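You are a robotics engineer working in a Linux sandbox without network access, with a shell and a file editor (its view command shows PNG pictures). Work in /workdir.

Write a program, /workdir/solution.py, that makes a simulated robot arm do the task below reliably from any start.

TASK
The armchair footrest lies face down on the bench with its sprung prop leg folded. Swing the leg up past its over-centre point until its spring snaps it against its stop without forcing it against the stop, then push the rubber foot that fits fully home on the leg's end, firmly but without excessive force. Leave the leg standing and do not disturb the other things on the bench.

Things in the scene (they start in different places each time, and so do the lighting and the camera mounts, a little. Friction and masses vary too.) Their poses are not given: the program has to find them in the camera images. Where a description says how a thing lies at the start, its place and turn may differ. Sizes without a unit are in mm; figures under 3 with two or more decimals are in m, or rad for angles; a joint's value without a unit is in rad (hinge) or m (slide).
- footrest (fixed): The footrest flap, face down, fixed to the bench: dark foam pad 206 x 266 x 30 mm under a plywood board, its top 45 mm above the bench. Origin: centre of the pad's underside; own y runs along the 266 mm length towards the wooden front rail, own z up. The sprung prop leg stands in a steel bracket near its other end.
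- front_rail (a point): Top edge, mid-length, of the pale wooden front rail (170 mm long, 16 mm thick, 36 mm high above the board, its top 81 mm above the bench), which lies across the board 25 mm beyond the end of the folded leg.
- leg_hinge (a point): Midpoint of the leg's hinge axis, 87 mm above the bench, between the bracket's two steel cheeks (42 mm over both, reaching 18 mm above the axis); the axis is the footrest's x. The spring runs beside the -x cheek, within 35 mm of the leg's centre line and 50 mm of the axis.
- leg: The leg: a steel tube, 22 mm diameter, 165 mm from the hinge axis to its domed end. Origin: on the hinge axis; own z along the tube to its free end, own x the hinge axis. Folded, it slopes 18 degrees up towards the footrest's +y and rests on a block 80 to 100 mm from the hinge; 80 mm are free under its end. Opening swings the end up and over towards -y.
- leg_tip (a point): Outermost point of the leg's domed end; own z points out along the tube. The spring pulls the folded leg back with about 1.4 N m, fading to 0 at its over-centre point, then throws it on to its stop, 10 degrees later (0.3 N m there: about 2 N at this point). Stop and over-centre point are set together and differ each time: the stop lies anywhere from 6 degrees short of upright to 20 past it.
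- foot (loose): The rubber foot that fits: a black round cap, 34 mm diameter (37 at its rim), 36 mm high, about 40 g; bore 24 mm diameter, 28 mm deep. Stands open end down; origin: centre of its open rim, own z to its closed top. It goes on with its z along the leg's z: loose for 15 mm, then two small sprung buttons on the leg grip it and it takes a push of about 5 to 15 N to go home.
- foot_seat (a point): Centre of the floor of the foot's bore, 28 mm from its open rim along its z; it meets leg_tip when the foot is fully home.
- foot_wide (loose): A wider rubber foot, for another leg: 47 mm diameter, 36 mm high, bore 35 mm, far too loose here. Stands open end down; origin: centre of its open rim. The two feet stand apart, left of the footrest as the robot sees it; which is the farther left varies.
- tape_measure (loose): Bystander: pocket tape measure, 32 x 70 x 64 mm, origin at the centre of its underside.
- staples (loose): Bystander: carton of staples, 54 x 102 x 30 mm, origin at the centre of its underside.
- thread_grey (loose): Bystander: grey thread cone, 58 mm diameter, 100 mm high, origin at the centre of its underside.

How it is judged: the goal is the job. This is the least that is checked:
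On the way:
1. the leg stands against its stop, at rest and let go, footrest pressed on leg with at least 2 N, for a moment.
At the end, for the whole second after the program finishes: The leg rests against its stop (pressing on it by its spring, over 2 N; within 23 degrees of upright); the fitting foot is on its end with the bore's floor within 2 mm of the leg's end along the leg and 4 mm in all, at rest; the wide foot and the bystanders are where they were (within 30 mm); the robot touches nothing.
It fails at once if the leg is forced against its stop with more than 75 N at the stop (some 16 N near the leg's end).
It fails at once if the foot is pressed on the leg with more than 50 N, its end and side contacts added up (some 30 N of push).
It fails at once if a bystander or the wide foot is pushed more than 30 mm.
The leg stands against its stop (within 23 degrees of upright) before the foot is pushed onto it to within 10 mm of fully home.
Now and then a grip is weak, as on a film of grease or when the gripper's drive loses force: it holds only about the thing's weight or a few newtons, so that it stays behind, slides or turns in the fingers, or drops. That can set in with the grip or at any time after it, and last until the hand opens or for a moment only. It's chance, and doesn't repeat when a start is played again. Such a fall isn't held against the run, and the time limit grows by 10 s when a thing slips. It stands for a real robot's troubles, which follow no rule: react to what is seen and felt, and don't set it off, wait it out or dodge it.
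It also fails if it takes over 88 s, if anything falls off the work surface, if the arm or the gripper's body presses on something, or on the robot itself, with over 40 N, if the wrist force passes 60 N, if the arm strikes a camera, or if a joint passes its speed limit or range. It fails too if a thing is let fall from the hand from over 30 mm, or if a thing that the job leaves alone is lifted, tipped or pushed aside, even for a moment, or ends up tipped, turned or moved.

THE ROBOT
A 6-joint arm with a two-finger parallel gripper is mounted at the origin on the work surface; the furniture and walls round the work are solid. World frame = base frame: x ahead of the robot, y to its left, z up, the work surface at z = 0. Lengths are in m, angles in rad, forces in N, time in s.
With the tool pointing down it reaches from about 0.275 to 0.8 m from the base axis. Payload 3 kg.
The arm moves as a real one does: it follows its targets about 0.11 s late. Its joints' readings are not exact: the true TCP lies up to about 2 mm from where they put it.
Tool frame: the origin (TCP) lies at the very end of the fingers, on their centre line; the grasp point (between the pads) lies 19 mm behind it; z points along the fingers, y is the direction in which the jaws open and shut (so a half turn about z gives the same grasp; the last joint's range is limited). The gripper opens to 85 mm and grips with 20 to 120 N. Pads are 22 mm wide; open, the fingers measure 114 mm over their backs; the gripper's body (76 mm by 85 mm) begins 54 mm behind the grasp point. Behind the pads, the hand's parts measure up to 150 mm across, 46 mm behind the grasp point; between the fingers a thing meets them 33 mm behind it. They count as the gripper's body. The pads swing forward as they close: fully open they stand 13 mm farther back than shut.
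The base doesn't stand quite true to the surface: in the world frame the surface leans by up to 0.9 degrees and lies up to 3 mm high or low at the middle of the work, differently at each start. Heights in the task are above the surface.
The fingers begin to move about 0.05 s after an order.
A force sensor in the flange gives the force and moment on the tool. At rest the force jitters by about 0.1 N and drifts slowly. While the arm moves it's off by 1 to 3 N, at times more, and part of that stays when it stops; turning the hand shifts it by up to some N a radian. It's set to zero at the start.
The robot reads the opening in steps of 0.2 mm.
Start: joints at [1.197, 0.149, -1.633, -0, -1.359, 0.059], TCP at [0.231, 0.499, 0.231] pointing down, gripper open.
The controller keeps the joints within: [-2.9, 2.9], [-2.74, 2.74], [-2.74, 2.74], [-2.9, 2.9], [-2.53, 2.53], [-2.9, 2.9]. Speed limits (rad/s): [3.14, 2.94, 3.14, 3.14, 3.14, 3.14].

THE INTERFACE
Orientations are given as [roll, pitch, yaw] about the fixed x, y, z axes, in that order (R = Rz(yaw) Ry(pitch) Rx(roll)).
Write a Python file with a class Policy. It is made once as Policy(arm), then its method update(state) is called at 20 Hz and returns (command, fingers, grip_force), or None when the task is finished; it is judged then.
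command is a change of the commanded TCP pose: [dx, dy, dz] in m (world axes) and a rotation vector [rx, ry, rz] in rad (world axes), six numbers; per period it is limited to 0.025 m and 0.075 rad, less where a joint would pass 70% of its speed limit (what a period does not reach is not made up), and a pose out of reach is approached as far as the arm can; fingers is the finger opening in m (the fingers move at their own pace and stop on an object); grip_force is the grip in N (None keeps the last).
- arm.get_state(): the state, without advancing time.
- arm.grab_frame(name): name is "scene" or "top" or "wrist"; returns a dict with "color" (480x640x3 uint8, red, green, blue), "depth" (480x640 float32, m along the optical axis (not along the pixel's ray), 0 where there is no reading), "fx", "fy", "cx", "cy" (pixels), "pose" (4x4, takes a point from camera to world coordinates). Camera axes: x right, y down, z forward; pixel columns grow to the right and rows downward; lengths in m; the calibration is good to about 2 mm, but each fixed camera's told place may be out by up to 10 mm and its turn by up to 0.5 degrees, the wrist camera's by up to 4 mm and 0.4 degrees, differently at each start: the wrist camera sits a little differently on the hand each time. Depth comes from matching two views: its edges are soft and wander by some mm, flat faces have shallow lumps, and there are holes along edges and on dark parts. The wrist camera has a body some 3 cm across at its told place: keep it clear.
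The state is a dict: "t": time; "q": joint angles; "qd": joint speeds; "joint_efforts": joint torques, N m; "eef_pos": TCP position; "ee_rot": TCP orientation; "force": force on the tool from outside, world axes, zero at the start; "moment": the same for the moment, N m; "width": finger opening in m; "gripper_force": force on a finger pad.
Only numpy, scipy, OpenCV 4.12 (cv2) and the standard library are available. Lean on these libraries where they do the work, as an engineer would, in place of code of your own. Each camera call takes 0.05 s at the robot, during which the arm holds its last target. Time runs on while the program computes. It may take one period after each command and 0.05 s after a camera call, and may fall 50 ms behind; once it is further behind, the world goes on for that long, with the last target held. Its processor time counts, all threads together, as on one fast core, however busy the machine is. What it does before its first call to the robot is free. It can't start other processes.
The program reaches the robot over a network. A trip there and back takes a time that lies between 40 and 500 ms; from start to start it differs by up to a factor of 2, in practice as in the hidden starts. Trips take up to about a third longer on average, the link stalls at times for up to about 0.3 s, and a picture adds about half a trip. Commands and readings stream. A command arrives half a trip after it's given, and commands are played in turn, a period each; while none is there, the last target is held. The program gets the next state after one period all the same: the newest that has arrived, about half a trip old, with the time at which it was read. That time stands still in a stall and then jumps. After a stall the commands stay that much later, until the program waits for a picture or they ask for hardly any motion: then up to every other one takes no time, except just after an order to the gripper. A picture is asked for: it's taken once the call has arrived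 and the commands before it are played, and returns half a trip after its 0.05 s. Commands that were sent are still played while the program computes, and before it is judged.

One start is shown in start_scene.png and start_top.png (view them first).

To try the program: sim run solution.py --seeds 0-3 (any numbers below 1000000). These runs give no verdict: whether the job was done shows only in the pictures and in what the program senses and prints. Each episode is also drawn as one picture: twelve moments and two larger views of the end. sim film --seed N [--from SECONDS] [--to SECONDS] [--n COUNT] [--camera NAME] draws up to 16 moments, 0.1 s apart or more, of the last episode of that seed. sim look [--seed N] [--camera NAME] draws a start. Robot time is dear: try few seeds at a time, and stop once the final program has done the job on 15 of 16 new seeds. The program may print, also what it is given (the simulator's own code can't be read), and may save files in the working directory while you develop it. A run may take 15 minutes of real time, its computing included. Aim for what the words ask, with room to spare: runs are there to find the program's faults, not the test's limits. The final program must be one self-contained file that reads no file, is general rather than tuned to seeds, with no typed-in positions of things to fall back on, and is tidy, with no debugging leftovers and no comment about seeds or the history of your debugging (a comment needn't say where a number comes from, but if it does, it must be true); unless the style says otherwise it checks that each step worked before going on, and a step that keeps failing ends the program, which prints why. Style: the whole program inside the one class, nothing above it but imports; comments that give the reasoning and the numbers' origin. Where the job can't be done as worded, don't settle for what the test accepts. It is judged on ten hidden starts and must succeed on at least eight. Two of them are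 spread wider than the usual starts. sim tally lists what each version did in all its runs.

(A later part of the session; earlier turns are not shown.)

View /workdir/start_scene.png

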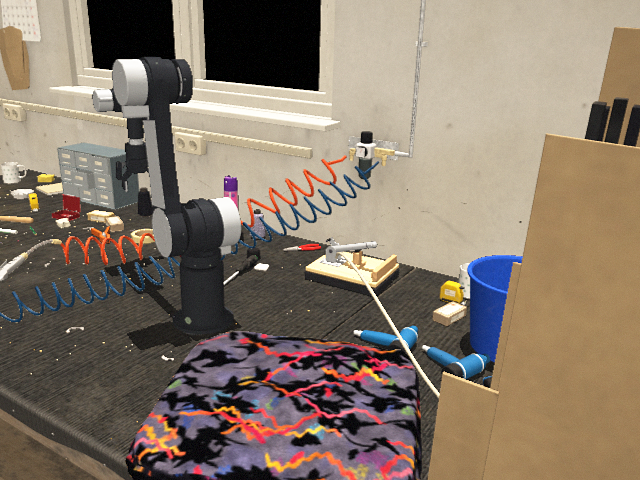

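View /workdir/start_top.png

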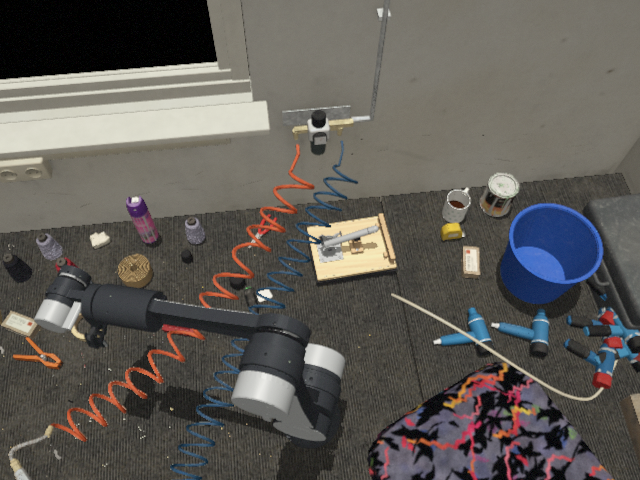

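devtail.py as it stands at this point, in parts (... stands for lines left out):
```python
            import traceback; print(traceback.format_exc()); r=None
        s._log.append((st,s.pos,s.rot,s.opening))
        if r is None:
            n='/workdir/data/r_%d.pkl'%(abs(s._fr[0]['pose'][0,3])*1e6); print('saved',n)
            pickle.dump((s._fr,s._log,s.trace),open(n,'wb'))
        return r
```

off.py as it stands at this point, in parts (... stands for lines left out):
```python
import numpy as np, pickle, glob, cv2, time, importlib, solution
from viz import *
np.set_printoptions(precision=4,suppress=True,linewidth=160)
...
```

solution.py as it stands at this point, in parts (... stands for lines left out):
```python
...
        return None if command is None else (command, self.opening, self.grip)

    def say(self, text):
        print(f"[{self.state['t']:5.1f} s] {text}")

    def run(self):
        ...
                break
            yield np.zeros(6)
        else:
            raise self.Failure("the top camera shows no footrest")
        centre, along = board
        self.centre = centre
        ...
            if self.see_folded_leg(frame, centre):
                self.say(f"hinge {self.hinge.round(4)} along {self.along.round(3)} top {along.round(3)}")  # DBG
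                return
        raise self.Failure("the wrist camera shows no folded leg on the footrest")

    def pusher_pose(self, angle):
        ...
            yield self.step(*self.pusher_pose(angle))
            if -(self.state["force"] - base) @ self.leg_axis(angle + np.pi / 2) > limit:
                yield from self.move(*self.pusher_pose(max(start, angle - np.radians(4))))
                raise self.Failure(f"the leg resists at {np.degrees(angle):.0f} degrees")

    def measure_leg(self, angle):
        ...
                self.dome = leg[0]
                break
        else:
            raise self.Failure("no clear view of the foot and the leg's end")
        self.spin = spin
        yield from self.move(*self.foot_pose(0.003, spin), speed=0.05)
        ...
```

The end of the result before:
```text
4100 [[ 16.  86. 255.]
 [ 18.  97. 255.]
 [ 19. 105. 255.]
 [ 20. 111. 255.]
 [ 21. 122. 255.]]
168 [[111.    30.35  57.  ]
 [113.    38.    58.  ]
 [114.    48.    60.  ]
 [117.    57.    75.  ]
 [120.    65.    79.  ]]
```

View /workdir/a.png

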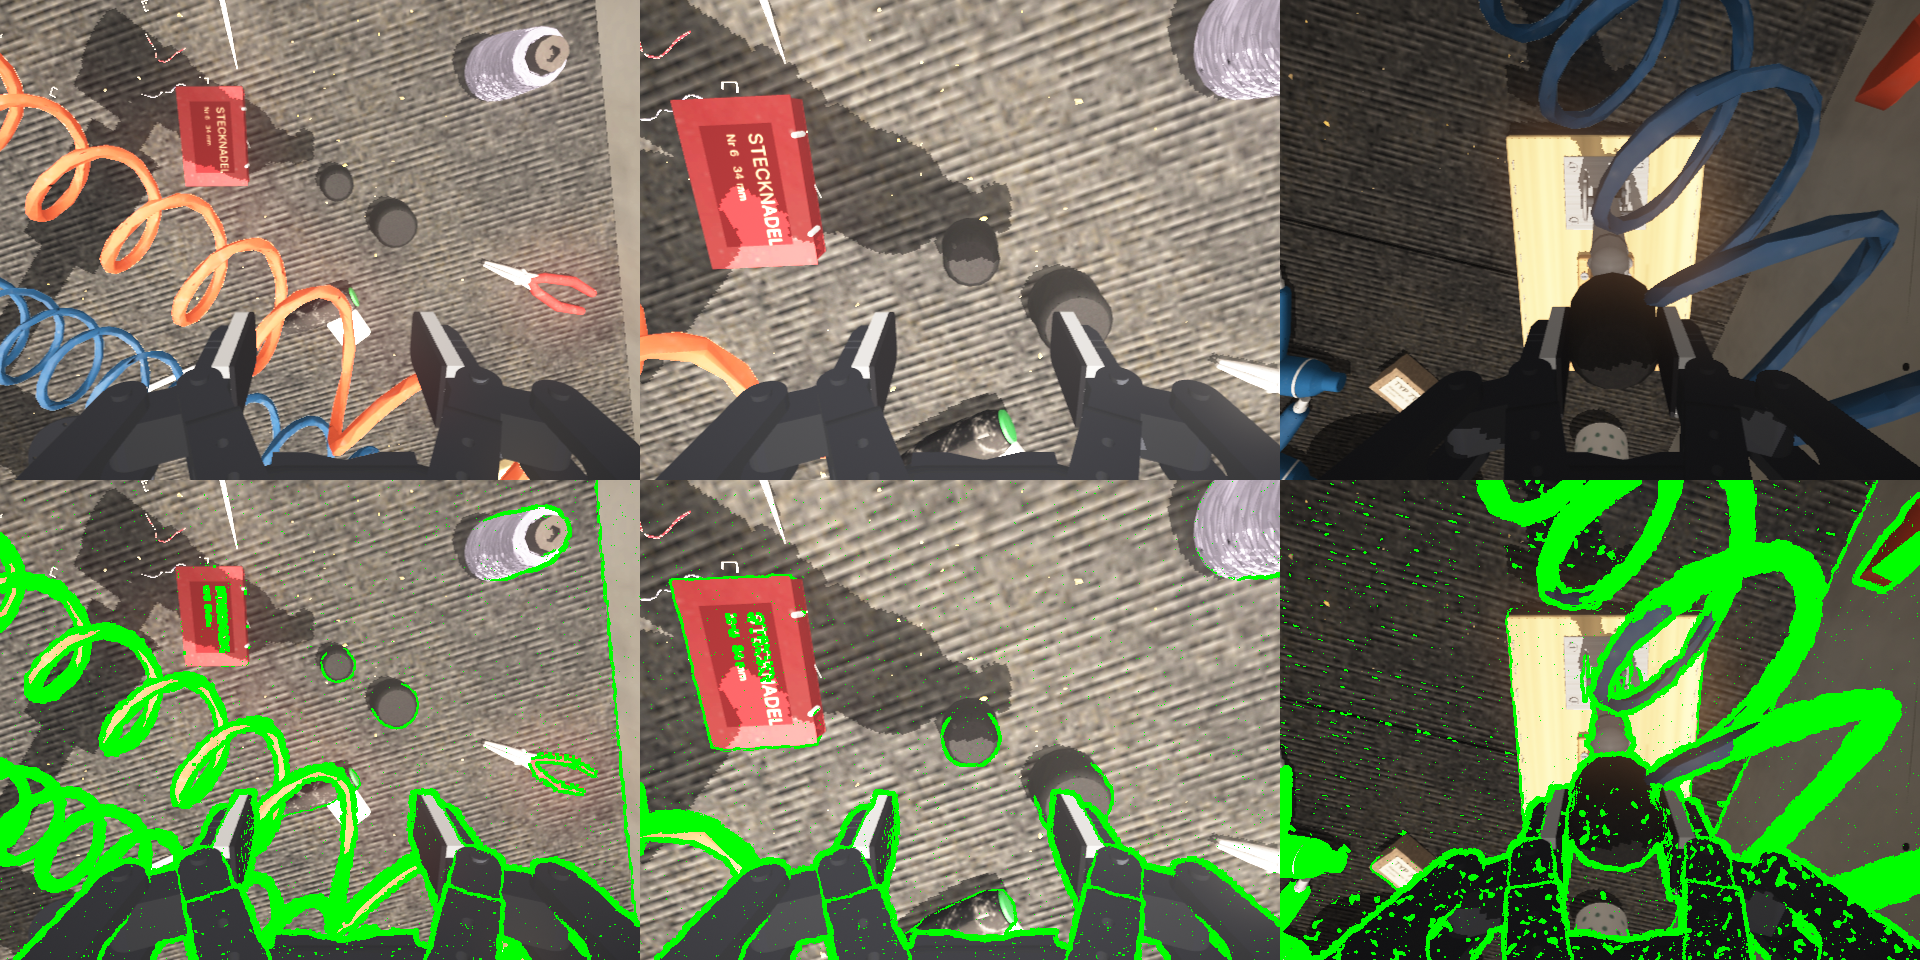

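```bash
cd /workdir; cat > src.py <<'E'
import cv2
import numpy as np
from scipy.interpolate import BSpline
from scipy.optimize import least_squares
from scipy.spatial.transform import Rotation


class Policy:
    """Raises the footrest's sprung leg and pushes the fitting rubber foot home on it.

    The leg is never gripped. The side of the nearly shut fingers pushes its domed end round,
    so the spring is free to take it away at the over-centre point, and the wrist camera sees
    that happen before the fingers can reach the stop. The foot and the leg's end are then
    measured in one and the same picture, which cancels the camera's mounting error, and the
    foot is pushed on under force control.

    Every step is a generator that yields one command per period. Units are m, s, N and rad,
    but for arguments named as degrees.
    """

    class Failure(Exception):
        """A step that could not be made to work; it ends the program."""

    DT = 0.05
    UP = np.array([0.0, 0.0, 1.0])

    # Sizes from the task description.
    BOARD_TOP = 0.045
    HINGE_HEIGHT = 0.087
    FOLDED = np.radians(18)
    TUBE_R = 0.011
    DOME_ARM = 0.165 - TUBE_R  # hinge to the centre of the leg's end, which is a half sphere
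    FOOT_R = 0.017
    FOOT_H = 0.036
    BORE_DEPTH = 0.028

    # Arm geometry fitted to its own joint and TCP readings. Stretched straight it spans 0.88 m
    # from shoulder to wrist, and the elbow may then fold the wrong way.
    SHOULDER = np.array([0.0, 0.0, 0.283])
    WRIST_TO_TCP = 0.319
    MAX_SPAN = 0.82
    # Long moves run on this circle: above the standing leg and the air hoses, and well inside
    # the wall and its window sill.
    TRAVEL_R = 0.46
    TRAVEL_Z = 0.33

    # Two pads 8 mm apart make a 22 mm wide face with a groove in it. The dome rests against
    # it 15 mm from the finger ends, its centre half a pad (11 mm) plus 10.3 mm (its radius
    # less its dip into the groove) off the centre line.
    PUSHER_GAP = 0.008
    DOME_IN_TOOL = np.array([0.0213, 0.0, -0.015])
    OPEN = 0.06  # 13 mm to spare on either side of the foot, yet slim among its neighbours
    HOME_FORCE = 20.0  # between the buttons' 15 N at most and the 30 N that is too much

    def __init__(self, arm):
        self.arm = arm
        self.job = None
        self.state = None
        self.pos = self.rot = None  # the commanded TCP pose
        self.opening, self.grip = self.PUSHER_GAP, 40.0
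        self.normal = self.along = self.across = None  # footrest axes: up, to the rail, hinge
        self.hinge = self.dome = None
        self.lean = None  # the pushing hand's slope at the start and its roll
        self.held = None  # the foot's centre and axis in the tool frame
        self.last_seen = None  # where to look first for a foot that got away
        self.clutter = np.zeros((0, 3))
        self.bench = None
        self.rows, self.cols = np.mgrid[:480, :640].astype(np.float32)
        self.trace = []  # DBG

    def update(self, state):
        self.state = state
        if self.job is None:
            self.pos = np.array(state["eef_pos"], float)
            self.rot = Rotation.from_euler("xyz", state["ee_rot"]).as_matrix()
            self.job = self.run()
        command = next(self.job, None)
        return None if command is None else (command, self.opening, self.grip)

    def say(self, text):
        print(f"[{self.state['t']:5.1f} s] {text}")

    def run(self):
        try:
            yield from self.find_leg()
            yield from self.raise_leg()
            for _ in range(6):
                foot = yield from self.find_foot()
                if (yield from self.take(*foot)) and (yield from self.mount()) and (yield from self.seat()):
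                    self.say("done: the leg stands and the foot is home")
                    return
            raise self.Failure("six tries did not get the foot onto the leg")
        except self.Failure as why:
            self.say(f"giving up: {why}")

    # ---------------------------------------------------------------- geometry

    @staticmethod
    def unit(v):
        return v / np.linalg.norm(v)

    @staticmethod
    def heading(angle):
        return np.array([np.cos(angle), np.sin(angle), 0.0])

    @staticmethod
    def bearing(v):
        """Direction of v in plan. The cut at -150 degrees is where the last joint runs out."""
        return (np.arctan2(v[1], v[0]) + np.radians(150)) % (2 * np.pi) - np.radians(150)

    @staticmethod
    def spun(rot, axis, degrees):
        return Rotation.from_rotvec(np.radians(degrees) * axis).as_matrix() @ rot

    def hand(self, z, x):
        """Orientation with the fingers along z and the camera's side (tool x) towards x."""
        z = self.unit(z)
        x = self.unit(x - (x @ z) * z)
        return np.column_stack([x, np.cross(z, x), z])

    def hand_down(self, yaw, lean=0.0):
        """Hand over the bench, camera towards yaw, leaning away from the camera by lean."""
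        ahead = self.heading(yaw)
        return self.hand(np.sin(lean) * ahead - np.cos(lean) * self.normal, ahead)

    def span(self, pos, rot):
        return np.linalg.norm(pos - self.WRIST_TO_TCP * rot[:, 2] - self.SHOULDER)

    def leg_axis(self, angle):
        return np.cos(angle) * self.along + np.sin(angle) * self.normal

    def leg_angle(self, v):
        return np.arctan2(v @ self.normal, v @ self.along)

    @property
    def axis(self):
        """Direction of the leg as last seen."""
        return self.unit(self.dome - self.hinge)

    # ------------------------------------------------------------------ motion

    def step(self, pos, rot):
        command = np.r_[pos - self.pos, Rotation.from_matrix(rot @ self.rot.T).as_rotvec()]
        self.pos, self.rot = np.array(pos, float), rot
        return command

    def wait(self, seconds):
        for _ in range(round(seconds / self.DT)):
            yield np.zeros(6)

    def ramp(self, seconds):
        """Progress from 0 to 1, a value per period, at rest at both ends; peak rate 1.5 x mean."""
        u = np.linspace(0, 1, int(np.ceil(seconds / self.DT)) + 1)[1:]
        return u * u * (3 - 2 * u)

    def move(self, pos, rot=None, speed=0.22):
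        """Straight move. The rates keep the joints near half their limits, so that the
        controller clips nothing and the commanded pose stays known."""
        rot = self.rot if rot is None else rot
        yaws = self.bearing(self.rot[:, 0]), self.bearing(rot[:, 0])
        if abs(yaws[0] - yaws[1]) > 2.8:  # the short way round would cross the joint's limit
            yield from self.move((self.pos + pos) / 2, self.hand_down(np.mean(yaws)), speed)
        p0, r0 = self.pos, self.rot
        turn = Rotation.from_matrix(rot @ r0.T).as_rotvec()
        length = np.linalg.norm(pos - p0)
        if length < 1e-5 and np.linalg.norm(turn) < 1e-4:
            return
        # The square root caps the acceleration at 1 m/s2.
        for u in self.ramp(max(length / speed, np.linalg.norm(turn) / 0.8, np.sqrt(6 * length), 0.2)):
            yield self.step(p0 + u * (pos - p0), Rotation.from_rotvec(u * turn).as_matrix() @ r0)

    def travel(self, pos, rot, carrying=False):
        """Up, round the travel circle and down in one curve; False if the foot drops on the way."""
        p0, r0 = self.pos, self.rot
        ring = [self.TRAVEL_R * self.heading(self.bearing(p)) + self.TRAVEL_Z * self.UP for p in (p0, pos)]
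        over = [np.r_[0.8 * p[:2] + 0.2 * r[:2], max(p[2] + 0.02, 0.2)] for p, r in zip((p0, pos), ring)]
        corners = np.array([p0, over[0], *ring, over[1], pos])
        path = BSpline(np.r_[0, 0, np.linspace(0, 1, 5), 1, 1], corners, 2)(np.linspace(0, 1, 100))
        run = np.r_[0, np.cumsum(np.linalg.norm(np.diff(path, axis=0), axis=1))]
        # Yaw is turned apart from the tilt, so that it stays within the last joint's range.
        yaw = np.degrees(self.bearing(rot[:, 0]) - self.bearing(r0[:, 0]))
        tilt = Rotation.from_matrix(self.spun(rot, self.UP, -yaw) @ r0.T).as_rotvec()
        for u in self.ramp(max(run[-1] / 0.22, np.hypot(np.radians(yaw), np.linalg.norm(tilt)) / 0.7, 1.0)):
            p = np.array([np.interp(u * run[-1], run, path[:, k]) for k in range(3)])
            yield self.step(p, self.spun(Rotation.from_rotvec(u * tilt).as_matrix() @ r0, self.UP, u * yaw))
            if carrying and not self.holding():
                return False
        return True

    def creep(self, pos):
        """Feel the way to pos at 8 mm/s and stop at a touch. The arm gives about 9 N/mm and a
        reading acts some 0.3 s late, so a touch stays under about 30 N."""
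        yield from self.wait(0.2)
        base = self.state["force"]
        way = self.unit(pos - self.pos)
        for p in np.linspace(self.pos, pos, int(np.linalg.norm(pos - self.pos) / (0.008 * self.DT)) + 2)[1:]:
            if (base - self.state["force"]) @ way > 5:
                yield from self.move(self.state["eef_pos"] - 0.002 * way)
                return
            yield self.step(p, self.rot)

    def holding(self):
        """Without the foot between them the fingers shut to the 15 mm they are told."""
        return self.state["width"] > 0.026

    def release(self):
        self.opening = self.OPEN
        yield from self.wait(0.5)

    # ------------------------------------------------------------ image basics

    def picture(self, camera):
        frame = self.arm.grab_frame(camera)
        self.state = self.arm.get_state()
        depth = frame["depth"]
        rays = np.dstack([(self.cols - frame["cx"]) / frame["fx"] * depth,
                          (self.rows - frame["cy"]) / frame["fy"] * depth, depth])
        frame["points"] = cv2.transform(rays.astype(np.float32), frame["pose"][:3])
        frame["eye"] = frame["pose"][:3, 3]
        frame["tcp"] = np.array(self.state["eef_pos"])
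        frame["rot"] = Rotation.from_euler("xyz", self.state["ee_rot"]).as_matrix()
        hsv = frame["hsv"] = cv2.cvtColor(frame["color"], cv2.COLOR_RGB2HSV)
        frame["wood"] = (depth > 0) & (cv2.inRange(hsv, (10, 30, 100), (35, 170, 255)) > 0)
        # "solid" leaves out the blue and orange air hoses that hang across the work, and the
        # smeared depths along edges (a jump of over 4% within three pixels).
        box = np.ones((3, 3), np.uint8)
        hose = cv2.inRange(hsv, (95, 70, 35), (125, 255, 255)) | cv2.inRange(hsv, (3, 130, 130), (14, 255, 255))
        jump = cv2.dilate(depth, box) - cv2.erode(np.where(depth > 0, depth, np.float32(9)), box)
        frame["solid"] = (depth > 0) & (cv2.dilate(hose, box) == 0) & (jump < 0.04 * depth)
        return frame

    def look(self, settle=0.3):
        """A wrist picture, once the arm (0.11 s behind its targets) has come to rest."""
        yield from self.wait(settle)
        return self.picture("wrist")

    @staticmethod
    def blobs(mask, least, bridge=1):
        """Pixel indices of the mask's patches, largest first, joined over gaps under bridge."""
        closed = cv2.morphologyEx(mask.astype(np.uint8), cv2.MORPH_CLOSE, np.ones((bridge, bridge), np.uint8))
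        _, labels, stats, _ = cv2.connectedComponentsWithStats(closed)
        for i in np.argsort(-stats[1:, cv2.CC_STAT_AREA]) + 1:
            left, top, width, height, area = stats[i]
            if area < least:
                break
            window = np.s_[top:top + height, left:left + width]
            rows, cols = np.nonzero((labels[window] == i) & mask[window])
            yield rows + top, cols + left

    @staticmethod
    def thin(points, count):
        return points[::max(len(points) // count, 1)].astype(float)

    def fit_plane(self, points):
        """z = a x + b y + c through the bulk of the points, in ever narrower bands."""
        points = self.thin(points, 1500)
        design = np.c_[points[:, :2], np.ones(len(points))]
        plane = np.array([0.0, 0.0, np.median(points[:, 2])])
        for band in (0.010, 0.005, 0.003, 0.002):
            near = np.abs(design @ plane - points[:, 2]) < band
            plane = np.linalg.lstsq(design[near], points[near, 2], rcond=None)[0]
        return plane

    @staticmethod
    def height(points, plane):
        a, b, c = map(float, plane)
        return points[..., 2] - a * points[..., 0] - b * points[..., 1] - c

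    @staticmethod
    def solve(misfit, x):
        """Robust fit: first loose, then near the wrist camera's depth noise of about 0.5 mm."""
        for scale in (0.003, 0.0008):
            fit = least_squares(misfit, x, loss="cauchy", f_scale=scale, x_scale=0.005,
                                max_nfev=12, ftol=1e-3, gtol=None)
            x = fit.x
        return fit

    def fit_shape(self, shape, points, centre, axis):
        """Place and axis of a turned shape, and the points that lie on it (within 1.2 mm)."""
        tips = 20 * np.linalg.svd(axis[None])[2][1:]  # scaled so that all five unknowns are in m
        fit = self.solve(lambda x: shape(points, centre + x[:3], self.unit(axis + x[3:] @ tips)), np.zeros(5))
        return centre + fit.x[:3], self.unit(axis + fit.x[3:] @ tips), np.abs(fit.fun) < 0.0012

    def leg_shape(self, points, dome, axis):
        """Signed distance from a tube that ends in a half sphere."""
        q = points - dome
        return np.linalg.norm(q - np.minimum(q @ axis, 0)[:, None] * axis, axis=1) - self.TUBE_R

    def foot_shape(self, points, centre, axis):
        """Signed distance from a cylinder with edges rounded by 4 mm, as the foot's top is."""
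        q, edge = points - centre, 0.004
        z = q @ axis
        out = np.c_[np.linalg.norm(q - z[:, None] * axis, axis=1) - self.FOOT_R,
                    np.abs(z) - self.FOOT_H / 2] + edge
        return np.linalg.norm(np.maximum(out, 0), axis=1) + np.minimum(out.max(axis=1), 0) - edge

    def fit_foot(self, points, eye, axes):
        """Centre, axis and share of points explained, for the best of the starting axes."""
        points = self.thin(points, 400)
        middle = np.median(points, axis=0)
        guess = middle + 0.015 * self.unit(middle - eye)  # the centre lies behind what is seen
        best = None
        for start in axes:
            centre, axis, on = self.fit_shape(self.foot_shape, points, guess, start)
            if best is None or on.mean() > best[2]:
                best = centre, axis, on.mean()
            if best[2] > 0.85:
                break
        return best

    # ------------------------------------------------------------ seeing things

    def see_board(self, frame):
        """Rough centre of the plywood board and the direction to its rail, from the top camera."""
        points = frame["points"]
        reach = np.hypot(points[..., 0], points[..., 1])
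        mask = frame["wood"] & (points[..., 2] > 0.01) & (points[..., 2] < 0.1) & (reach > 0.25) & (reach < 0.95)
        for blob in self.blobs(mask, 1200, bridge=7):
            board = points[blob]
            centre, sides, turn = cv2.minAreaRect(board[:, :2].copy())
            if not (0.15 < min(sides) < 0.27 and 0.19 < max(sides) < 0.34):  # about 206 x 266 mm
                continue
            rail = board[self.height(board, self.fit_plane(board)) > 0.015, :2] - centre
            rail = rail[np.linalg.norm(rail, axis=1) > 0.07]  # not the block in the middle
            if len(rail) > 20:
                ways = [self.heading(np.radians(turn + 90 * k)) for k in range(4)]
                return np.r_[centre, self.BOARD_TOP], max(ways, key=lambda v: v[:2] @ rail.mean(axis=0))
        return None

    def see_folded_leg(self, frame, centre):
        """Set the footrest's axes and the hinge from the folded leg; False if it is not clear."""
        points = frame["points"]
        near = np.hypot(points[..., 0] - float(centre[0]), points[..., 1] - float(centre[1])) < 0.16
        board = points[frame["wood"] & near & (np.abs(points[..., 2] - self.BOARD_TOP) < 0.02)]
        if len(board) < 2000:
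            return False
        plane = self.fit_plane(board)
        normal = self.unit(np.r_[-plane[:2], 1.0])
        rise = self.height(points, plane) + self.BOARD_TOP
        dome_rise = self.HINGE_HEIGHT + self.DOME_ARM * np.sin(self.FOLDED)
        # Only the leg's outer part stands above the bracket's cheeks (105 mm).
        for blob in self.blobs(frame["solid"] & near & (rise > 0.110) & (rise < 0.155), 400):
            tube = self.thin(points[blob], 700)
            middle = tube.mean(axis=0)
            axis = np.linalg.eigh(np.cov(tube.T))[1][:, -1]
            axis *= np.sign(axis[2])
            end = middle + axis * np.percentile((tube - middle) @ axis, 98)
            dome, axis, on = self.fit_shape(self.leg_shape, tube, end - 0.008 * (axis + self.UP), axis)
            stations = (tube[on] - dome) @ axis
            if (on.mean() > 0.7 and stations.max() > 0.006 and np.ptp(stations) > 0.05
                    and abs(np.arcsin(axis @ normal) - self.FOLDED) < np.radians(4)
                    and abs(self.height(dome, plane) + self.BOARD_TOP - dome_rise) < 0.005):
                self.set_axes(normal, axis)
                self.dome, self.hinge = dome, dome - self.DOME_ARM * self.leg_axis(self.FOLDED)
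                return True
        return False

    def set_axes(self, normal, along):
        self.normal = normal
        self.along = self.unit(along - (along @ normal) * normal)
        self.across = np.cross(self.along, normal)

    def see_leg(self, frame):
        """The raised leg's dome centre and whether the dome itself was in plain view, or None."""
        points = frame["points"][frame["solid"] & (frame["depth"] < 0.4)]
        q = points - self.hinge
        radius = np.linalg.norm(q, axis=1)
        # Bracket and spring reach 50 mm from the hinge; the fingers lie behind their pushing face.
        points = points[(np.abs(q @ self.across) < 0.018) & (radius > 0.06) & (radius < 0.172) & (q[:, 2] > 0.04)]
        tool = (points - frame["tcp"]) @ frame["rot"]
        points = points[(tool[:, 2] > 0.004) | (tool[:, 0] > 0.016)]
        if len(points) < 150:
            return None
        sample = self.thin(points, 500)

        def support(axis):
            return np.exp(-(self.leg_shape(sample, self.hinge + self.DOME_ARM * axis, axis) / 0.003) ** 2).sum()

        axis = max(map(self.leg_axis, np.radians(np.arange(50, 118))), key=support)
        guess = self.hinge + self.DOME_ARM * axis
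        points = points[np.abs(self.leg_shape(points, guess, axis)) < 0.006]
        if len(points) < 150:
            return None
        sample = self.thin(points, 600)
        # The tube points at the known hinge; a weak pull to the guess holds what is hidden.
        dome = self.solve(lambda d: np.r_[self.leg_shape(sample, d, self.unit(d - self.hinge)),
                                          0.3 * (d - guess)], guess).x
        axis = self.unit(dome - self.hinge)
        on = points[np.abs(self.leg_shape(points, dome, axis)) < 0.0012] - dome
        if len(on) < max(150, 0.6 * len(points)):
            return None
        breadth = np.ptp(np.percentile(on @ self.across, [3, 97]))
        self.say(f"leg {np.degrees(self.leg_angle(axis)):.1f} side {1e3*(dome-self.hinge) @ self.across:.1f} r {1e3*np.linalg.norm(dome-self.hinge):.1f} good {len(on)}/{len(points)} dome {np.sum(on @ axis > 0.003)} breadth {breadth*1e3:.0f} tool {((dome-frame['tcp'])@frame['rot']*1e3).round(1)}")  # DBG
        if breadth < 0.008:  # a sliver does not fix the tube
            return None
        return dome, np.sum(on @ axis > 0.003) > 80 and breadth > 0.012

    def see_loose_feet(self, frame):
        """Centre and axis of whatever looks like the fitting foot, on the bench or the board.
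        Also adds what stands on the bench to the map of clutter."""
        points, solid = frame["points"], frame["solid"]
        floor = solid & (np.abs(points[..., 2]) < 0.015)
        if floor.sum() < 5000:
            return []
        self.bench = self.fit_plane(points[floor])
        rise = self.height(points, self.bench)
        for blob in self.blobs(solid & (rise > 0.008), 40):
            if rise[blob].min() < 0.06:  # not hanging in the air, as hoses and fingers do
                self.clutter = np.vstack([self.clutter, points[blob][::8]])
        # Black rubber is hardly brighter than the dark bench, whatever the exposure.
        dark = solid & (frame["hsv"][..., 2] < 1.7 * np.median(frame["hsv"][floor][::20, 2]) + 15)
        found = []
        for ground in (0.0, self.BOARD_TOP):
            for blob in self.blobs(dark & (rise > ground + 0.026) & (rise < ground + 0.045), 150, bridge=5):
                top, level = points[blob], np.percentile(rise[blob], 70) - ground
                middle, radius = cv2.minEnclosingCircle(top[:, :2].copy())
                if not 0.013 < radius < 0.027:
                    continue
                fill = cv2.contourArea(cv2.convexHull(top[:, :2] / radius)) / np.pi
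                self.say(f"blob {np.round(middle,4)} r {radius*1e3:.1f} fill {fill:.2f} level {level*1e3:.1f} ground {ground}")  # DBG
                # On end it is a disc of 17 to 18.5 mm radius; the wide foot's is 23.5 mm.
                if radius < 0.0200 and fill > 0.72 and abs(level - self.FOOT_H) < 0.0022:
                    z = self.bench @ np.r_[middle, 1.0] + ground + self.FOOT_H / 2
                    found.append((fill, np.r_[middle, z], self.normal))
                elif radius > 0.018 and fill < 0.8:
                    turn = np.radians(cv2.minAreaRect(top[:, :2].copy())[2])
                    centre, axis, share = self.fit_foot(top, frame["eye"], [self.heading(turn), self.heading(turn + np.pi / 2)])
                    self.say(f"lying? {centre.round(4)} {axis.round(2)} share {share:.2f}")  # DBG
                    if share > 0.8 and abs(axis[2]) < 0.25 and abs(self.height(centre, self.bench) - ground - self.FOOT_R) < 0.004:
                        found.append((0.5 * share, centre, axis))
        return [foot[1:] for foot in sorted(found, key=lambda foot: -foot[0])]

    def see_closed_end(self, frame, centre, axis):
        """The axis, signed to point at the closed end, or None. Rays aimed at the middle of the
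        end that faces the camera stop on it if it is closed, and run on into the bore if not."""
        facing = axis * np.sign((frame["eye"] - centre) @ axis)
        end = centre + self.FOOT_H / 2 * facing
        disc = 0.003 * np.mgrid[-2:3, -2:3].reshape(2, -1).T @ np.linalg.svd(facing[None])[2][1:]
        x, y, z = ((end + disc - frame["eye"]) @ frame["pose"][:3, :3]).T
        cols = np.clip(np.round(x / z * frame["fx"] + frame["cx"]), 0, 639).astype(int)
        rows = np.clip(np.round(y / z * frame["fy"] + frame["cy"]), 0, 479).astype(int)
        beyond = frame["depth"][rows, cols] - z
        beyond = beyond[beyond > -0.01]  # neither a hole in the depth nor something in front
        self.say(f"end: {len(beyond)} {np.median(beyond) if len(beyond) else 0:.4f}")  # DBG
        if len(beyond) < 8:
            return None
        return facing if np.median(beyond) < 0.006 else -facing

    def see_held_foot(self, frame):
        """Update the foot's pose in the hand. Between flat pads it can only turn about tool y."""
        tool = (frame["points"][frame["solid"] & (frame["depth"] < 0.22)] - frame["tcp"]) @ frame["rot"]
        tool = tool[(np.abs(tool[:, 0]) < 0.04) & (tool[:, 2] > -0.047) & (tool[:, 2] < 0.035)]
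        eye = (frame["eye"] - frame["tcp"]) @ frame["rot"]
        centre, axis = self.held
        # Strips that miss the pads, 16 mm to either side: a narrow one while the camera's
        # sideways error is unknown, then a wider one about the foot's own middle.
        for half, turns in ((0.011, (0, 30, -30)), (0.013, (0,))):
            strip = tool[np.abs(tool[:, 1] - centre[1]) < half]
            if len(strip) < 500:
                return False
            centre, axis, share = self.fit_foot(strip, eye, [self.spun(axis, np.eye(3)[1], t) for t in turns])
        self.say(f"held {(centre*1e3).round(1)} tilt {np.degrees(np.arctan2(axis[0],-axis[2])):.1f} {np.degrees(axis[1]):.1f} share {share:.2f} n {len(strip)} w {self.state['width']*1e3:.1f} gf {self.state['gripper_force']:.0f}")  # DBG
        if share < 0.6 or abs(axis[1]) > 0.15 or abs(centre[1]) > 0.006:
            return False
        self.held = centre, self.unit(axis * [1, 0, 1])
        return True

    def see_foot_on_leg(self, frame):
        """The foot's centre and axis, and the way from the leg's tip to the bore's floor, or None."""
        points, axis = frame["points"][frame["solid"] & (frame["depth"] < 0.3)], self.axis
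        q = points - self.dome
        z = q @ axis
        points = points[(np.linalg.norm(q - z[:, None] * axis, axis=1) < 0.032) & (z > -0.012) & (z < 0.06)]
        tool = (points - frame["tcp"]) @ frame["rot"]
        points = points[(tool[:, 2] > 0.002) | (np.abs(tool[:, 1]) < self.state["width"] / 2 - 0.004)]
        if len(points) < 600:
            return None
        centre, own, share = self.fit_foot(points, frame["eye"], [axis])
        gap = centre + (self.BORE_DEPTH - self.FOOT_H / 2) * own - self.dome - self.TUBE_R * axis
        self.say(f"on leg: short {gap @ axis * 1e3:.1f} along {gap @ self.along * 1e3:.1f} across {gap @ self.across * 1e3:.1f} tilt {np.degrees(np.arccos(own @ axis)):.1f} share {share:.2f} n {len(points)}")  # DBG
        if share < 0.6 or own @ axis < np.cos(np.radians(45)):
            return None
        return centre, own, gap

    def clearance(self, pos, rot, foot):
        """Least gap between the clutter (the foot aside) and the open hand on its way in to a pose."""
        points = self.clutter[(np.linalg.norm(self.clutter - pos, axis=1) < 0.25)
                              & (np.linalg.norm(self.clutter - foot, axis=1) > 0.03)]
        if len(points) < 5:
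            return 1.0
        x, y, z = ((points - pos) @ rot).T
        # Fingers, links, body and camera as boxes open to the back: middle x, half sizes, front z.
        parts = ((0, 0.012, self.OPEN / 2 + 0.015, 0), (0, 0.02, 0.075, -0.045),
                 (0, 0.04, 0.045, -0.07), (0.08, 0.02, 0.03, -0.122))
        gaps = [np.max([np.abs(x - mid) - dx, np.abs(y) - dy, z - front], axis=0) for mid, dx, dy, front in parts]
        return np.partition(np.min(gaps, axis=0), 3)[3]  # three stray points are let pass

    # ----------------------------------------------------------------- the leg

    def pusher_pose(self, angle, stand_off=0.0):
        """Hand pose that holds the leg at an angle. The hand starts steeper than the leg, to
        clear the rail, and ends nearly along it. Its roll brings the wrist towards the base,
        away from the wall, and leaves the pushing face where it is."""
        slope, roll = self.lean
        slope = np.radians(np.interp(np.degrees(angle), [18, 78, 110], [slope, 83, 110]))
        rot = self.hand(-self.leg_axis(slope), self.leg_axis(slope + np.pi / 2))
        rot = min((self.spun(rot, rot[:, 0], r) for r in (roll, -roll)), key=lambda r: -r[:, 2] @ self.across * np.sign(self.across @ self.hinge))
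        dome = self.hinge + self.DOME_ARM * self.leg_axis(angle)
        return dome - rot @ (self.DOME_IN_TOOL + [0, 0, stand_off]), rot

    def choose_lean(self, stand_off):
        """The flattest, least rolled hand (in degrees) that does not overstretch the arm."""
        for self.lean in ((58, 18), (58, 28), (64, 28), (68, 35), (76, 35)):
            if self.span(*self.pusher_pose(self.FOLDED, stand_off)) < self.MAX_SPAN:
                return
        raise self.Failure("the leg's end is out of reach")

    def find_leg(self):
        for _ in range(3):
            board = self.see_board(self.picture("top"))
            if board:
                break
            yield from self.wait(0.2)
        else:
            raise self.Failure("the top camera shows no footrest")
        centre, along = board
        # A first guess, to aim the wrist camera: the hinge is about 75 mm from the board's middle.
        self.set_axes(self.UP, along)
        self.hinge = np.r_[centre[:2], self.HINGE_HEIGHT] - 0.075 * along
        self.choose_lean(0.11)
        pos, rot = self.pusher_pose(self.FOLDED, 0.11)
        yield from self.travel(pos, rot)
        for shift in (0, 0.035, -0.025):
            yield from self.move(pos - abs(shift) * rot[:, 0] - shift * self.unit(pos * [1, 1, 0]))
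            if self.see_folded_leg((yield from self.look()), centre):
                self.say(f"hinge {self.hinge.round(4)} centre {centre.round(3)} yaw {np.degrees(self.bearing(-self.along)):.1f} top {np.degrees(self.bearing(-along)):.1f} lean {self.lean}")  # DBG
                return
        raise self.Failure("the wrist camera shows no folded leg on the footrest")

    def swing(self, start, end, limit):
        base = self.state["force"]
        for u in self.ramp(max((end - start) / np.radians(18), 0.4)):
            angle = start + u * (end - start)
            yield self.step(*self.pusher_pose(angle))
            if (base - self.state["force"]) @ self.leg_axis(angle + np.pi / 2) > limit:
                yield from self.move(*self.pusher_pose(max(start, angle - np.radians(6))))
                raise self.Failure(f"the leg resists at {np.degrees(angle):.0f} degrees")

    def measure_leg(self):
        """The leg's angle. If a hose is in the way, the hand rolls about the dome for another view."""
        pos, rot = self.pos, self.rot
        for roll in (0, 12, -12, 22, -22):
            turned = self.spun(rot, rot[:, 0], roll)
            yield from self.move(pos + (rot - turned) @ self.DOME_IN_TOOL, turned)
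            seen = self.see_leg((yield from self.look()))
            if seen:
                yield from self.move(pos, rot)
                self.dome = seen[0]
                return self.leg_angle(self.axis)
        raise self.Failure("the leg is not to be seen where it should stand")

    def raise_leg(self):
        # 4 degrees under the folded leg is 11 mm, enough for the camera's and the arm's errors.
        start, angle = self.FOLDED - np.radians(4), np.radians(70)
        self.choose_lean(0.04)
        yield from self.move(*self.pusher_pose(start, 0.04))
        yield from self.move(*self.pusher_pose(start), speed=0.06)
        yield from self.swing(start, angle, limit=25)  # the spring asks for 9 N
        # At 70 degrees the leg still leans on the fingers (it goes over at 74 at the earliest),
        # so this shows how far the true angle is from the commanded one.
        offset = (yield from self.measure_leg()) - angle
        # The stop is at 84 degrees or more, and 10 past the over-centre point: steps of 4 with a
        # look after each always show the leg gone from the fingers before they get there.
        for goal in np.radians(np.arange(78, 107, 4)):
            yield from self.swing(angle, goal - offset, limit=8)
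            angle = goal - offset
            if (yield from self.measure_leg()) - goal > np.radians(1.8):
                break
        else:
            raise self.Failure("the spring never took the leg over")
        yield from self.move(self.pos - 0.005 * self.rot[:, 0] - 0.055 * self.rot[:, 2])
        stop = yield from self.measure_leg()
        if stop < goal:
            raise self.Failure("the leg did not stay up")
        self.say(f"the leg stands at {np.degrees(stop):.0f} degrees")

    # ------------------------------------------------------ getting the foot

    def find_foot(self):
        """Look down from the travel circle: where the foot was last, then along the bench to
        the footrest's left. One picture covers about 0.6 rad of it."""
        self.opening = self.OPEN
        sweeps = [self.bearing(self.hinge) + left for left in (0.85, 0.55, 1.15, 0.1, -0.3)]
        if self.last_seen is not None:
            sweeps = [self.bearing(self.last_seen) + left for left in (0, -0.3, 0.3)] + sweeps
        for where in sweeps:
            pos, rot = 0.49 * self.heading(where) + 0.3 * self.UP, self.hand_down(where + 0.8)
            if self.pos[2] > 0.29 and abs(self.bearing(self.pos) - where) < 0.65:
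                yield from self.move(pos, rot)
            else:
                yield from self.travel(pos, rot)
            feet = self.see_loose_feet((yield from self.look()))
            if feet:
                self.last_seen = feet[0][0]
                return feet[0]
        raise self.Failure("the fitting foot is nowhere to be seen")

    def roomiest(self, foot, rots, depth):
        """Of the orientations, the first with 20 mm of room, else the one with the most."""
        room = [min(self.clearance(foot + depth * rot[:, 2], rot, foot), 0.02) for rot in rots]
        self.say(f"room {np.round(room,3)}")  # DBG
        best = int(np.argmax(room))
        return rots[best], room[best]

    def inspect(self, centre, axis, rot):
        """A close look, which confirms the foot and tells its closed end from its open one.
        The fingers stay above the standing leg when they are near it."""
        near_leg = np.linalg.norm((centre - self.dome)[:2]) < 0.14
        pos = centre - 0.075 * rot[:, 2] + 0.02 * rot[:, 0]
        if near_leg:
            pos = np.r_[centre[:2], self.dome[2] + 0.04] + 0.04 * rot[:, 0]
        for shift in (0, 0.02, -0.02):
            yield from self.move(pos + shift * rot[:, 1] + abs(shift) * self.UP, rot)
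            frame = yield from self.look()
            for found, own in self.see_loose_feet(frame):
                if np.linalg.norm(found - centre) < 0.025 and abs(own @ axis) > 0.8:
                    own = self.see_closed_end(frame, found, own)
                    if own is not None:
                        return found, own
        return None

    def take(self, centre, axis):
        """Get the foot into the hand, ready to go on. False if it has to be looked for again."""
        lying = abs(axis[2]) < 0.5
        # A standing foot is gripped askew by as much as the leg leans past upright, so that the
        # hand stays upright later instead of leaning towards the window sill.
        lean = np.clip(self.leg_angle(self.axis) - np.pi / 2, 0, np.radians(20))
        yaws = np.radians([70, 85, 55, 100, 40, 25, 115, 10, 130])
        if lying:  # jaws across it, camera to the left
            yaw = (self.bearing(axis) + 0.3) % np.pi - 0.3
            rot = self.hand_down(yaw)
        else:
            rot, _ = self.roomiest(centre, [self.hand_down(yaw, lean) for yaw in yaws], 0.006)
        seen = yield from self.inspect(centre, axis, rot)
        if seen is None:
            return False
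        centre, axis = seen
        if axis[2] > 0.5:
            rot, room = self.roomiest(centre, [self.hand_down(yaw, lean) for yaw in yaws], 0.006)
            return (yield from self.grasp(centre, axis, rot, 0.006, room))
        if not lying:
            # Open end up: taken leaning 35 degrees one way, laid down leaning 55 the other.
            self.say("the foot is upside down: laying it on its side")
            rot, room = self.roomiest(centre, [self.hand_down(yaw, np.radians(-35)) for yaw in yaws], 0.004)
            if (yield from self.grasp(centre, axis, rot, 0.004, room)):
                yield from self.lay_down()
            return False
        # A lying foot can go straight on if the hand leans 40 degrees over its closed end. Wall
        # and joint ranges allow that only with this end to the left; else it is laid so first.
        closed = self.bearing(axis)
        rot, room = self.roomiest(centre, [self.hand_down(closed, np.radians(-40))], 0.008)
        if np.radians(65) < closed < np.radians(140) and room > 0.005:
            return (yield from self.grasp(centre, axis, rot, 0.008, room))
        self.say("the foot lies awkwardly: turning it")
        yaw = closed if np.radians(-60) < closed < np.radians(165) else self.bearing(-axis)
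        rot, room = self.roomiest(centre, [self.hand_down(yaw, np.radians(a)) for a in (0, 20, -20, 35, -35)], 0.010)
        if (yield from self.grasp(centre, axis, rot, 0.010, room)):
            yield from self.lay_down()
        return False

    def grasp(self, centre, axis, rot, depth, room, lift=None):
        """Grip with the finger ends depth past the foot's centre, lift 15 mm and check."""
        if room < 0:
            raise self.Failure("there is no room for the fingers round the foot")
        pos = centre + depth * rot[:, 2]
        lift = self.normal if lift is None else lift
        if self.pos[2] > pos[2] + 0.12:  # from high up, turn first and then come straight in
            yield from self.move(pos - (self.pos[2] - pos[2]) * rot[:, 2], rot)
        yield from self.move(pos - 0.055 * rot[:, 2], rot)
        yield from self.move(pos - 0.005 * rot[:, 2], speed=0.07)
        yield from self.creep(pos)
        yield from self.wait(0.2)
        pos = self.pos
        # The pads swing forward as they squeeze and would press the foot into the bench, so the
        # grip that the push needs is only put on in the air.
        self.opening, self.grip = 0.015, 25.0
        yield from self.wait(0.7)
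        yield from self.move(pos + 0.015 * lift, speed=0.04)
        self.grip = 70.0
        planned = (centre - pos) @ rot
        self.held = planned, axis @ rot
        frame = yield from self.look(0.4)
        slid = 0.0
        if self.holding():
            self.see_held_foot(frame)  # if a hose hides it, it is measured again at the leg
            slid = (self.held[0] - planned) @ (-lift @ rot)
            if slid < 0.005 and self.state["gripper_force"] > 20:
                return True
            yield from self.creep(pos + np.clip(slid + 0.001, 0.002, 0.014) * lift)
        self.say("the grip did not hold: letting go to grip afresh")
        yield from self.release()
        yield from self.move(self.pos - 0.07 * rot[:, 2])
        return False

    def lay_down(self):
        """Lay the held foot on a free patch of bench between footrest and feet, closed end to the left."""
        centre, own = self.held
        closed = np.radians(100)
        wanted = np.column_stack([self.heading(closed), np.cross(self.normal, self.heading(closed)), self.normal])
        rots = [Rotation.align_vectors([wanted[:, 0], side * wanted[:, 1]], [own, [0, 1, 0]])[0].as_matrix() for side in (1, -1)]
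        rot = min(rots, key=lambda r: r[2, 2])  # the one that points down
        spots = [r * self.heading(self.bearing(self.hinge) + left)
                 for left in (0.55, 0.45, 0.65, 0.35, 0.75, 0.85, 0.95, 1.05, 0.25) for r in (0.44, 0.5, 0.38, 0.56)]
        # The foot's own old place is no obstacle any more.
        self.clutter = self.clutter[np.linalg.norm(self.clutter - self.last_seen, axis=1) > 0.03]
        again = self.hand_down(closed, np.radians(-40))

        def room(spot):
            spot[2] = self.bench @ np.r_[spot[:2], 1.0] + self.FOOT_R + 0.001
            free = np.linalg.norm((self.clutter - spot)[:, :2], axis=1).min(initial=1.0) - 0.035
            return min(free, self.clearance(spot - rot @ centre, rot, spot), self.clearance(spot, again, spot), 0.025)

        spot = max(spots, key=room)
        self.say(f"spot {spot.round(3)} room {room(spot):.3f}")  # DBG
        pos = spot - rot @ centre
        yield from self.move(self.pos - 0.05 * self.rot[:, 2])
        if (yield from self.travel(pos + 0.06 * self.UP, rot, carrying=True)):
            yield from self.move(pos + 0.007 * self.UP, speed=0.1)
            yield from self.creep(pos)
            yield from self.release()
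            yield from self.move(self.pos - 0.06 * rot[:, 2])
        self.last_seen = self.pos

    # ------------------------------------------------------ putting it on

    def foot_pose(self, gap, spin):
        """Hand pose that holds the foot in line with the leg, its rim gap above the tip, turned
        by spin (degrees) from jaws along the hinge."""
        centre, own = self.held
        rot = self.hand(-self.axis, -self.along) @ self.hand(-own, np.eye(3)[0]).T
        rot = self.spun(rot, self.axis, spin)
        return self.dome + (self.TUBE_R + gap + self.FOOT_H / 2) * self.axis - rot @ centre, rot

    def hover_pose(self, spin):
        """40 mm above the tip, and aside as far as the camera needs to see the tip past the foot."""
        pos, rot = self.foot_pose(0.04, spin)
        tilt = np.arctan2(self.held[1][0], -self.held[1][2])
        # The camera sees the foot from 30 degrees: with more tilt it looks past the other side.
        aside = 0.076 * np.sin(np.clip(tilt, 0, None)) if tilt < np.radians(30) else -0.02
        return pos - aside * np.cross(rot[:, 1], -self.axis), rot

    def push(self, to_go):
        """Push along the leg until it is firm, yielding to side forces. to_go is the expected
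        travel. Returns whether it was firm, and how much of that travel was left."""
        axis = self.axis
        yield from self.wait(0.4)
        readings = []  # the sensor's zero shifts with every move, so it is taken here
        for command in self.wait(0.2):
            yield command
            readings.append(self.state["force"])
        base, origin = np.mean(readings, axis=0), np.array(self.state["eef_pos"])
        began = latest = self.state["t"]
        force = np.zeros(3)
        while True:
            force += 0.6 * (self.state["force"] - base - force)
            thrust = force @ axis
            side = force - thrust * axis
            strain = np.linalg.norm(side)
            left = to_go - (origin - self.state["eef_pos"]) @ axis
            self.trace.append((self.state["t"], thrust, left, force @ self.along, force @ self.across, strain, self.state["width"], self.state["gripper_force"]))  # DBG
            # 4 mm past home with no end means that the foot slides in the fingers; 10 N sideways
            # is still well short of the 16 N that would force the stop.
            if thrust > self.HOME_FORCE or left < -0.004 or strain > 10 or self.state["t"] - began > 14:
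                break
            # Quick where the foot is loose, slower near home and under load: at 9 N/mm and 0.3 s
            # of delay, the last 1.2 mm/s overshoot by about 3 N.
            speed = min(np.interp(left, [0.001, 0.004, 0.016, 0.022], [0.0025, 0.005, 0.005, 0.012]),
                        np.interp(thrust, [8, 17], [0.005, 0.0012], left=1.0))
            give = 0.0003 * max(strain - 2, 0) * side / max(strain, 1e-6)
            # In a stall of the link the readings are stale, so the arm waits.
            fresh = self.state["t"] > latest
            latest = self.state["t"]
            yield self.step(self.pos + fresh * self.DT * (give - speed * axis), self.rot)
        for c in self.wait(0.3):  # DBG
            yield c  # DBG
            self.trace.append((self.state["t"], (self.state["force"] - base) @ axis, left, force @ self.along, force @ self.across, strain, self.state["width"], self.state["gripper_force"]))  # DBG
        tr = np.array([t for t in self.trace if t[0] >= began])  # DBG
        self.say(f"push left {left*1e3:.1f} peak {tr[:,1].max():.1f} buttons {np.median(tr[(tr[:,2]>.001)&(tr[:,2]<.009),1].tolist() or [0]):.1f} along {tr[:,3].min():.1f} {tr[:,3].max():.1f} across {tr[:,4].min():.1f} {tr[:,4].max():.1f} took {self.state['t']-began:.1f} gfmin {tr[:,7].min():.0f}")  # DBG
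        # Take the load off before the fingers move.
        yield from self.move(self.pos + max(thrust, 0) / 7000 * axis)
        yield from self.wait(0.2)
        return thrust > self.HOME_FORCE, left

    def mount(self):
        """Carry the foot to the leg, push it on and let go. False if it is lost or laid down."""
        # A hand that leans far is spun towards the base, to spare the arm's reach.
        spins = np.array([0, -25, 25, -50, 50]) - (35 if self.held[1][0] > 0.5 else 0)
        near = np.linalg.norm(self.pos - self.dome) < 0.1
        if near or (yield from self.travel(*self.hover_pose(spins[0]), carrying=True)):
            for _ in range(3):
                for spin in spins:
                    yield from self.move(*self.hover_pose(spin))
                    frame = yield from self.look(0.4)
                    if not self.holding():
                        break
                    foot_seen, leg = self.see_held_foot(frame), self.see_leg(frame)
                    if foot_seen and leg and leg[1]:
                        self.dome = leg[0]
                        break
                else:
                    raise self.Failure("no clear view of the foot and the leg's end")
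                if not self.holding():
                    break
                if not -0.6 < np.arctan2(self.held[1][0], -self.held[1][2]) < 1.1:
                    self.say("the foot has turned too far in the fingers: laying it down")
                    yield from self.lay_down()
                    return False
                yield from self.move(*self.foot_pose(0.012, spin), speed=0.08)
                yield from self.move(*self.foot_pose(0.003, spin), speed=0.03)
                firm, left = yield from self.push(self.BORE_DEPTH + 0.003)
                on = firm and left < 0.010
                if not on:
                    # The hand opens only on a foot that has at least the dome inside it.
                    seen = self.see_foot_on_leg((yield from self.look(0.1)))
                    on = np.linalg.norm(seen[2]) < 0.018 if seen else left < 0
                if on or not self.holding():
                    yield from self.release()
                    return True
                self.say("the foot did not go on: lining it up again")
                yield from self.move(self.pos + (0.04 + self.BORE_DEPTH - left) * self.axis, speed=0.05)
            else:
                raise self.Failure("the foot will not go onto the leg")
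        self.say("the foot has dropped")
        self.last_seen = np.array(self.state["eef_pos"])
        yield from self.move(np.r_[self.pos[:2], max(self.pos[2], 0.12)])
        return False

    def seat(self):
        """With the hand clear, check that the foot is home, and finish the job if a slip left it
        short. False if it is not on the leg at all."""
        axis = self.axis
        # Upright rather than along a leg that leans towards the window sill.
        upright = self.hand(-self.leg_axis(min(self.leg_angle(axis), np.pi / 2)), -self.along)
        for _ in range(4):
            yield from self.move(self.pos + max((self.dome - self.pos) @ axis + 0.055, 0) * axis, speed=0.12)
            for spin in (0, -25, 25, -50):
                rot = self.spun(upright, self.normal, spin)
                yield from self.move(self.dome + 0.06 * self.normal, rot)
                seen = self.see_foot_on_leg((yield from self.look()))
                if seen:
                    break
            else:
                self.say("the foot is not on the leg")
                self.last_seen = self.dome
                return False
            centre, own, gap = seen
            # Half of the 2 mm and 4 mm allowed; it also shows that the leg is still at its stop.
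            if gap @ axis < 0.0008 and np.linalg.norm(gap) < 0.004:
                return True
            if own @ axis < np.cos(np.radians(15)):
                self.say("the foot hangs askew on the leg: taking it off again")
                if (yield from self.grasp(centre, own, rot, 0.004, 1.0, lift=axis)) and not (yield from self.mount()):
                    return False
                continue
            self.say(f"the foot is {1000 * gap @ axis:.0f} mm short: pressing it with the finger ends")
            self.opening = 0.0
            yield from self.wait(0.4)
            # Shut fingers cannot slip. They start 8 mm off: the camera's 4 mm, and a tilted top.
            top = (centre + self.FOOT_H / 2 * own - self.dome) @ axis
            yield from self.move(self.dome + (top + 0.008) * axis, speed=0.06)
            yield from self.push(gap @ axis + 0.008)
            yield from self.move(self.pos + 0.015 * axis, speed=0.06)
            self.opening = self.OPEN
        raise self.Failure("the foot will not go fully home")
E
cat > devtail.py <<'E'

import pickle, time
_Base=Policy
class Policy(_Base):
    def __init__(s,arm):
        super().__init__(arm); s._fr=[]; s._log=[]
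    def picture(s,c):
        f=super().picture(c); g={k:v for k,v in f.items() if k not in('points','hsv','solid','wood')}; g['t']=s.state['t']; g['st']=s.state; g['cam']=c
        g['ctx']={k:getattr(s,k) for k in('hinge','along','normal','across','dome','held')}
        s._fr.append(g); return f
    def update(s,st):
        try: r=super().update(st)
        except Exception:
            import traceback; print(traceback.format_exc()); r=None
        s._log.append((st,s.pos,s.rot,s.opening))
        if r is None:
            n='/workdir/data/r_%d.pkl'%(abs(s._fr[0]['pose'][0,3])*1e6)
            q=np.array([l[0]['q'] for l in s._log]); print('saved',n,'qmin',q.min(0).round(2),'qmax',q.max(0).round(2),'weak',[round(l[0]['t'],1) for l in s._log if l[3]==.015 and l[0]['width']>.03 and .01<l[0]['gripper_force']<12][::10])
            pickle.dump((s._fr,s._log,s.trace),open(n,'wb'))
        return r
E
cat > dev.sh <<'E'
cd /workdir; cat src.py devtail.py $2 > dev.py; sim run dev.py --seeds $1
E
sed -i 's/import numpy as np, pickle, glob, cv2, time, importlib, solution/import numpy as np, pickle, glob, cv2, time, src as solution/' off.py
cat > ik.py <<'E'
# offline reach check of the planned poses over a wide spread of footrest places
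import numpy as np, src
from scipy.spatial.transform import Rotation as R
from scipy.optimize import least_squares
np.set_printoptions(precision=2,suppress=True,linewidth=170)
ax=np.array([[0,0,1],[0,1,0],[0,-1,0],[0,0,1],[0,-1,0],[0,0,1.]])
def fk(q):
    M=[np.eye(3)]
    for r in R.from_rotvec(ax*q[:,None]).as_matrix(): M.append(M[-1]@r)
    return np.array([0,0,.283])+.0181*M[1][:,1]+.3768*M[2][:,2]+.5043*M[3][:,2]-.0504*M[4][:,1]+.3186*M[5][:,2],M[6]@np.diag([-1,-1,1])
def ik(p,Rm,q):
    def e(q):
        a,b=fk(q);return np.r_[a-p,.3*R.from_matrix(b@Rm.T).as_rotvec()]
    r=least_squares(e,q);return r.x,r.cost
if __name__=='__main__':
  for cx,cy,yaw in [(.55,-.25,0),(.6,-.33,20),(.61,-.35,25),(.61,-.35,-25),(.62,-.37,30),(.5,-.15,-30),(.5,-.15,30)]:
    p=src.Policy(None);al=p.heading(np.radians(yaw-90));p.set_axes(p.UP,al);p.hinge=np.array([cx,cy,.087])-.075*al
    print(cx,cy,yaw);q=np.array([-.5,.3,-1.3,.2,-1.5,-2])
    try:
        for so,an in((.11,18),(.04,14),(0,14),(0,70),(0,102)):
            if so:p.choose_lean(so)
            q,c=ik(*p.pusher_pose(np.radians(an),so),q);print('  ',p.lean,an,q,c>1e-9,'%.2f'%p.span(*p.pusher_pose(np.radians(an),so)))
    except Exception as e: print(e)
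    p.dome=p.hinge+.154*p.leg_axis(1.5);p.held=np.array([0,0,-.008]),np.array([.766,0,-.643])
    q,c=ik(*p.hover_pose(-35),q);print('   tilted',q,c>1e-9)
E
python3 ik.py
```

```text
0.55 -0.25 0
   (58, 18) 18 [-0.88  0.58 -1.22  0.59 -1.58 -2.43] False 0.71
   (58, 18) 14 [-0.83  0.61 -1.31  0.61 -1.44 -2.46] False 0.69
   (58, 18) 14 [-0.79  0.63 -1.35  0.62 -1.38 -2.47] False 0.68
   (58, 18) 70 [-0.53  0.16 -1.66  0.34 -1.15 -2.18] False 0.59
   (58, 18) 102 [-0.14 -0.05 -1.92 -0.21 -0.94 -1.65] False 0.52
   tilted [-0.71  0.24 -1.56  0.92 -1.54 -1.78] False
0.6 -0.33 20
   (68, 35) 18 [-0.91  0.8  -0.92  0.69 -1.58 -2.76] False 0.78
   (64, 28) 14 [-0.82  0.94 -0.8   0.62 -1.6  -2.67] False 0.80
   (64, 28) 14 [-0.79  0.95 -0.86  0.63 -1.54 -2.69] False 0.79
   (64, 28) 70 [-0.68  0.41 -1.38  0.53 -1.26 -2.7 ] False 0.67
   (64, 28) 102 [-0.46 -0.   -1.86  0.28 -0.8  -2.59] False 0.53
   tilted [-0.73  0.65 -1.02  0.84 -1.9  -1.92] False
0.61 -0.35 25
   (76, 35) 18 [-0.89  0.8  -0.89  0.65 -1.53 -2.87] False 0.79
   (68, 35) 14 [-0.85  0.97 -0.78  0.69 -1.57 -2.79] False 0.81
   (68, 35) 14 [-0.81  0.98 -0.82  0.7  -1.51 -2.81] False 0.80
   (68, 35) 70 [-0.74  0.47 -1.33  0.65 -1.28 -2.87] False 0.68
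   (68, 35) 102 [-0.59  0.04 -1.83  0.56 -0.83 -2.96] False 0.53
   tilted [-0.74  0.76 -0.86  0.82 -2.   -1.94] False
0.61 -0.35 -25
   (58, 18) 18 [-0.96  0.54 -1.28  0.65 -1.36 -2.15] False 0.70
   (58, 18) 14 [-0.91  0.61 -1.32  0.67 -1.24 -2.18] False 0.69
   (58, 18) 14 [-0.87  0.65 -1.32  0.69 -1.18 -2.19] False 0.68
   (58, 18) 70 [-0.57  0.35 -1.45  0.24 -1.06 -1.76] False 0.66
   (58, 18) 102 [-0.24  0.33 -1.5  -0.32 -1.06 -1.28] False 0.66
   tilted [-0.74  0.33 -1.45  0.96 -1.23 -1.53] False
0.62 -0.37 30
the leg's end is out of reach
   tilted [-0.74  0.88 -0.67  0.82 -2.12 -1.95] False
0.5 -0.15 -30
   (58, 18) 18 [-0.91 -0.12 -2.03  0.68 -1.2  -2.11] False 0.45
   (58, 18) 14 [-0.83 -0.   -2.07  0.73 -1.03 -2.16] False 0.44
   (58, 18) 14 [-0.78  0.07 -2.07  0.77 -0.95 -2.18] False 0.44
   (58, 18) 70 [-0.28 -0.17 -2.02  0.11 -0.95 -1.35] False 0.48
   (58, 18) 102 [ 0.12  0.02 -1.86 -0.4  -1.16 -0.82] False 0.55
   tilted [-0.53 -0.27 -2.06  0.94 -0.98 -1.35] False
0.5 -0.15 30
   (58, 18) 18 [-0.68  0.65 -1.13  0.5  -1.76 -2.69] False 0.74
   (58, 18) 14 [-0.64  0.64 -1.27  0.51 -1.62 -2.72] False 0.70
   (58, 18) 14 [-0.61  0.65 -1.34  0.52 -1.54 -2.73] False 0.68
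   (58, 18) 70 [-0.44  0.06 -1.77  0.37 -1.29 -2.61] False 0.55
   (58, 18) 102 [-0.09 -0.4  -2.18  0.   -0.97 -2.23] False 0.42
   tilted [-0.59  0.22 -1.59  0.8  -1.83 -2.05] False
```

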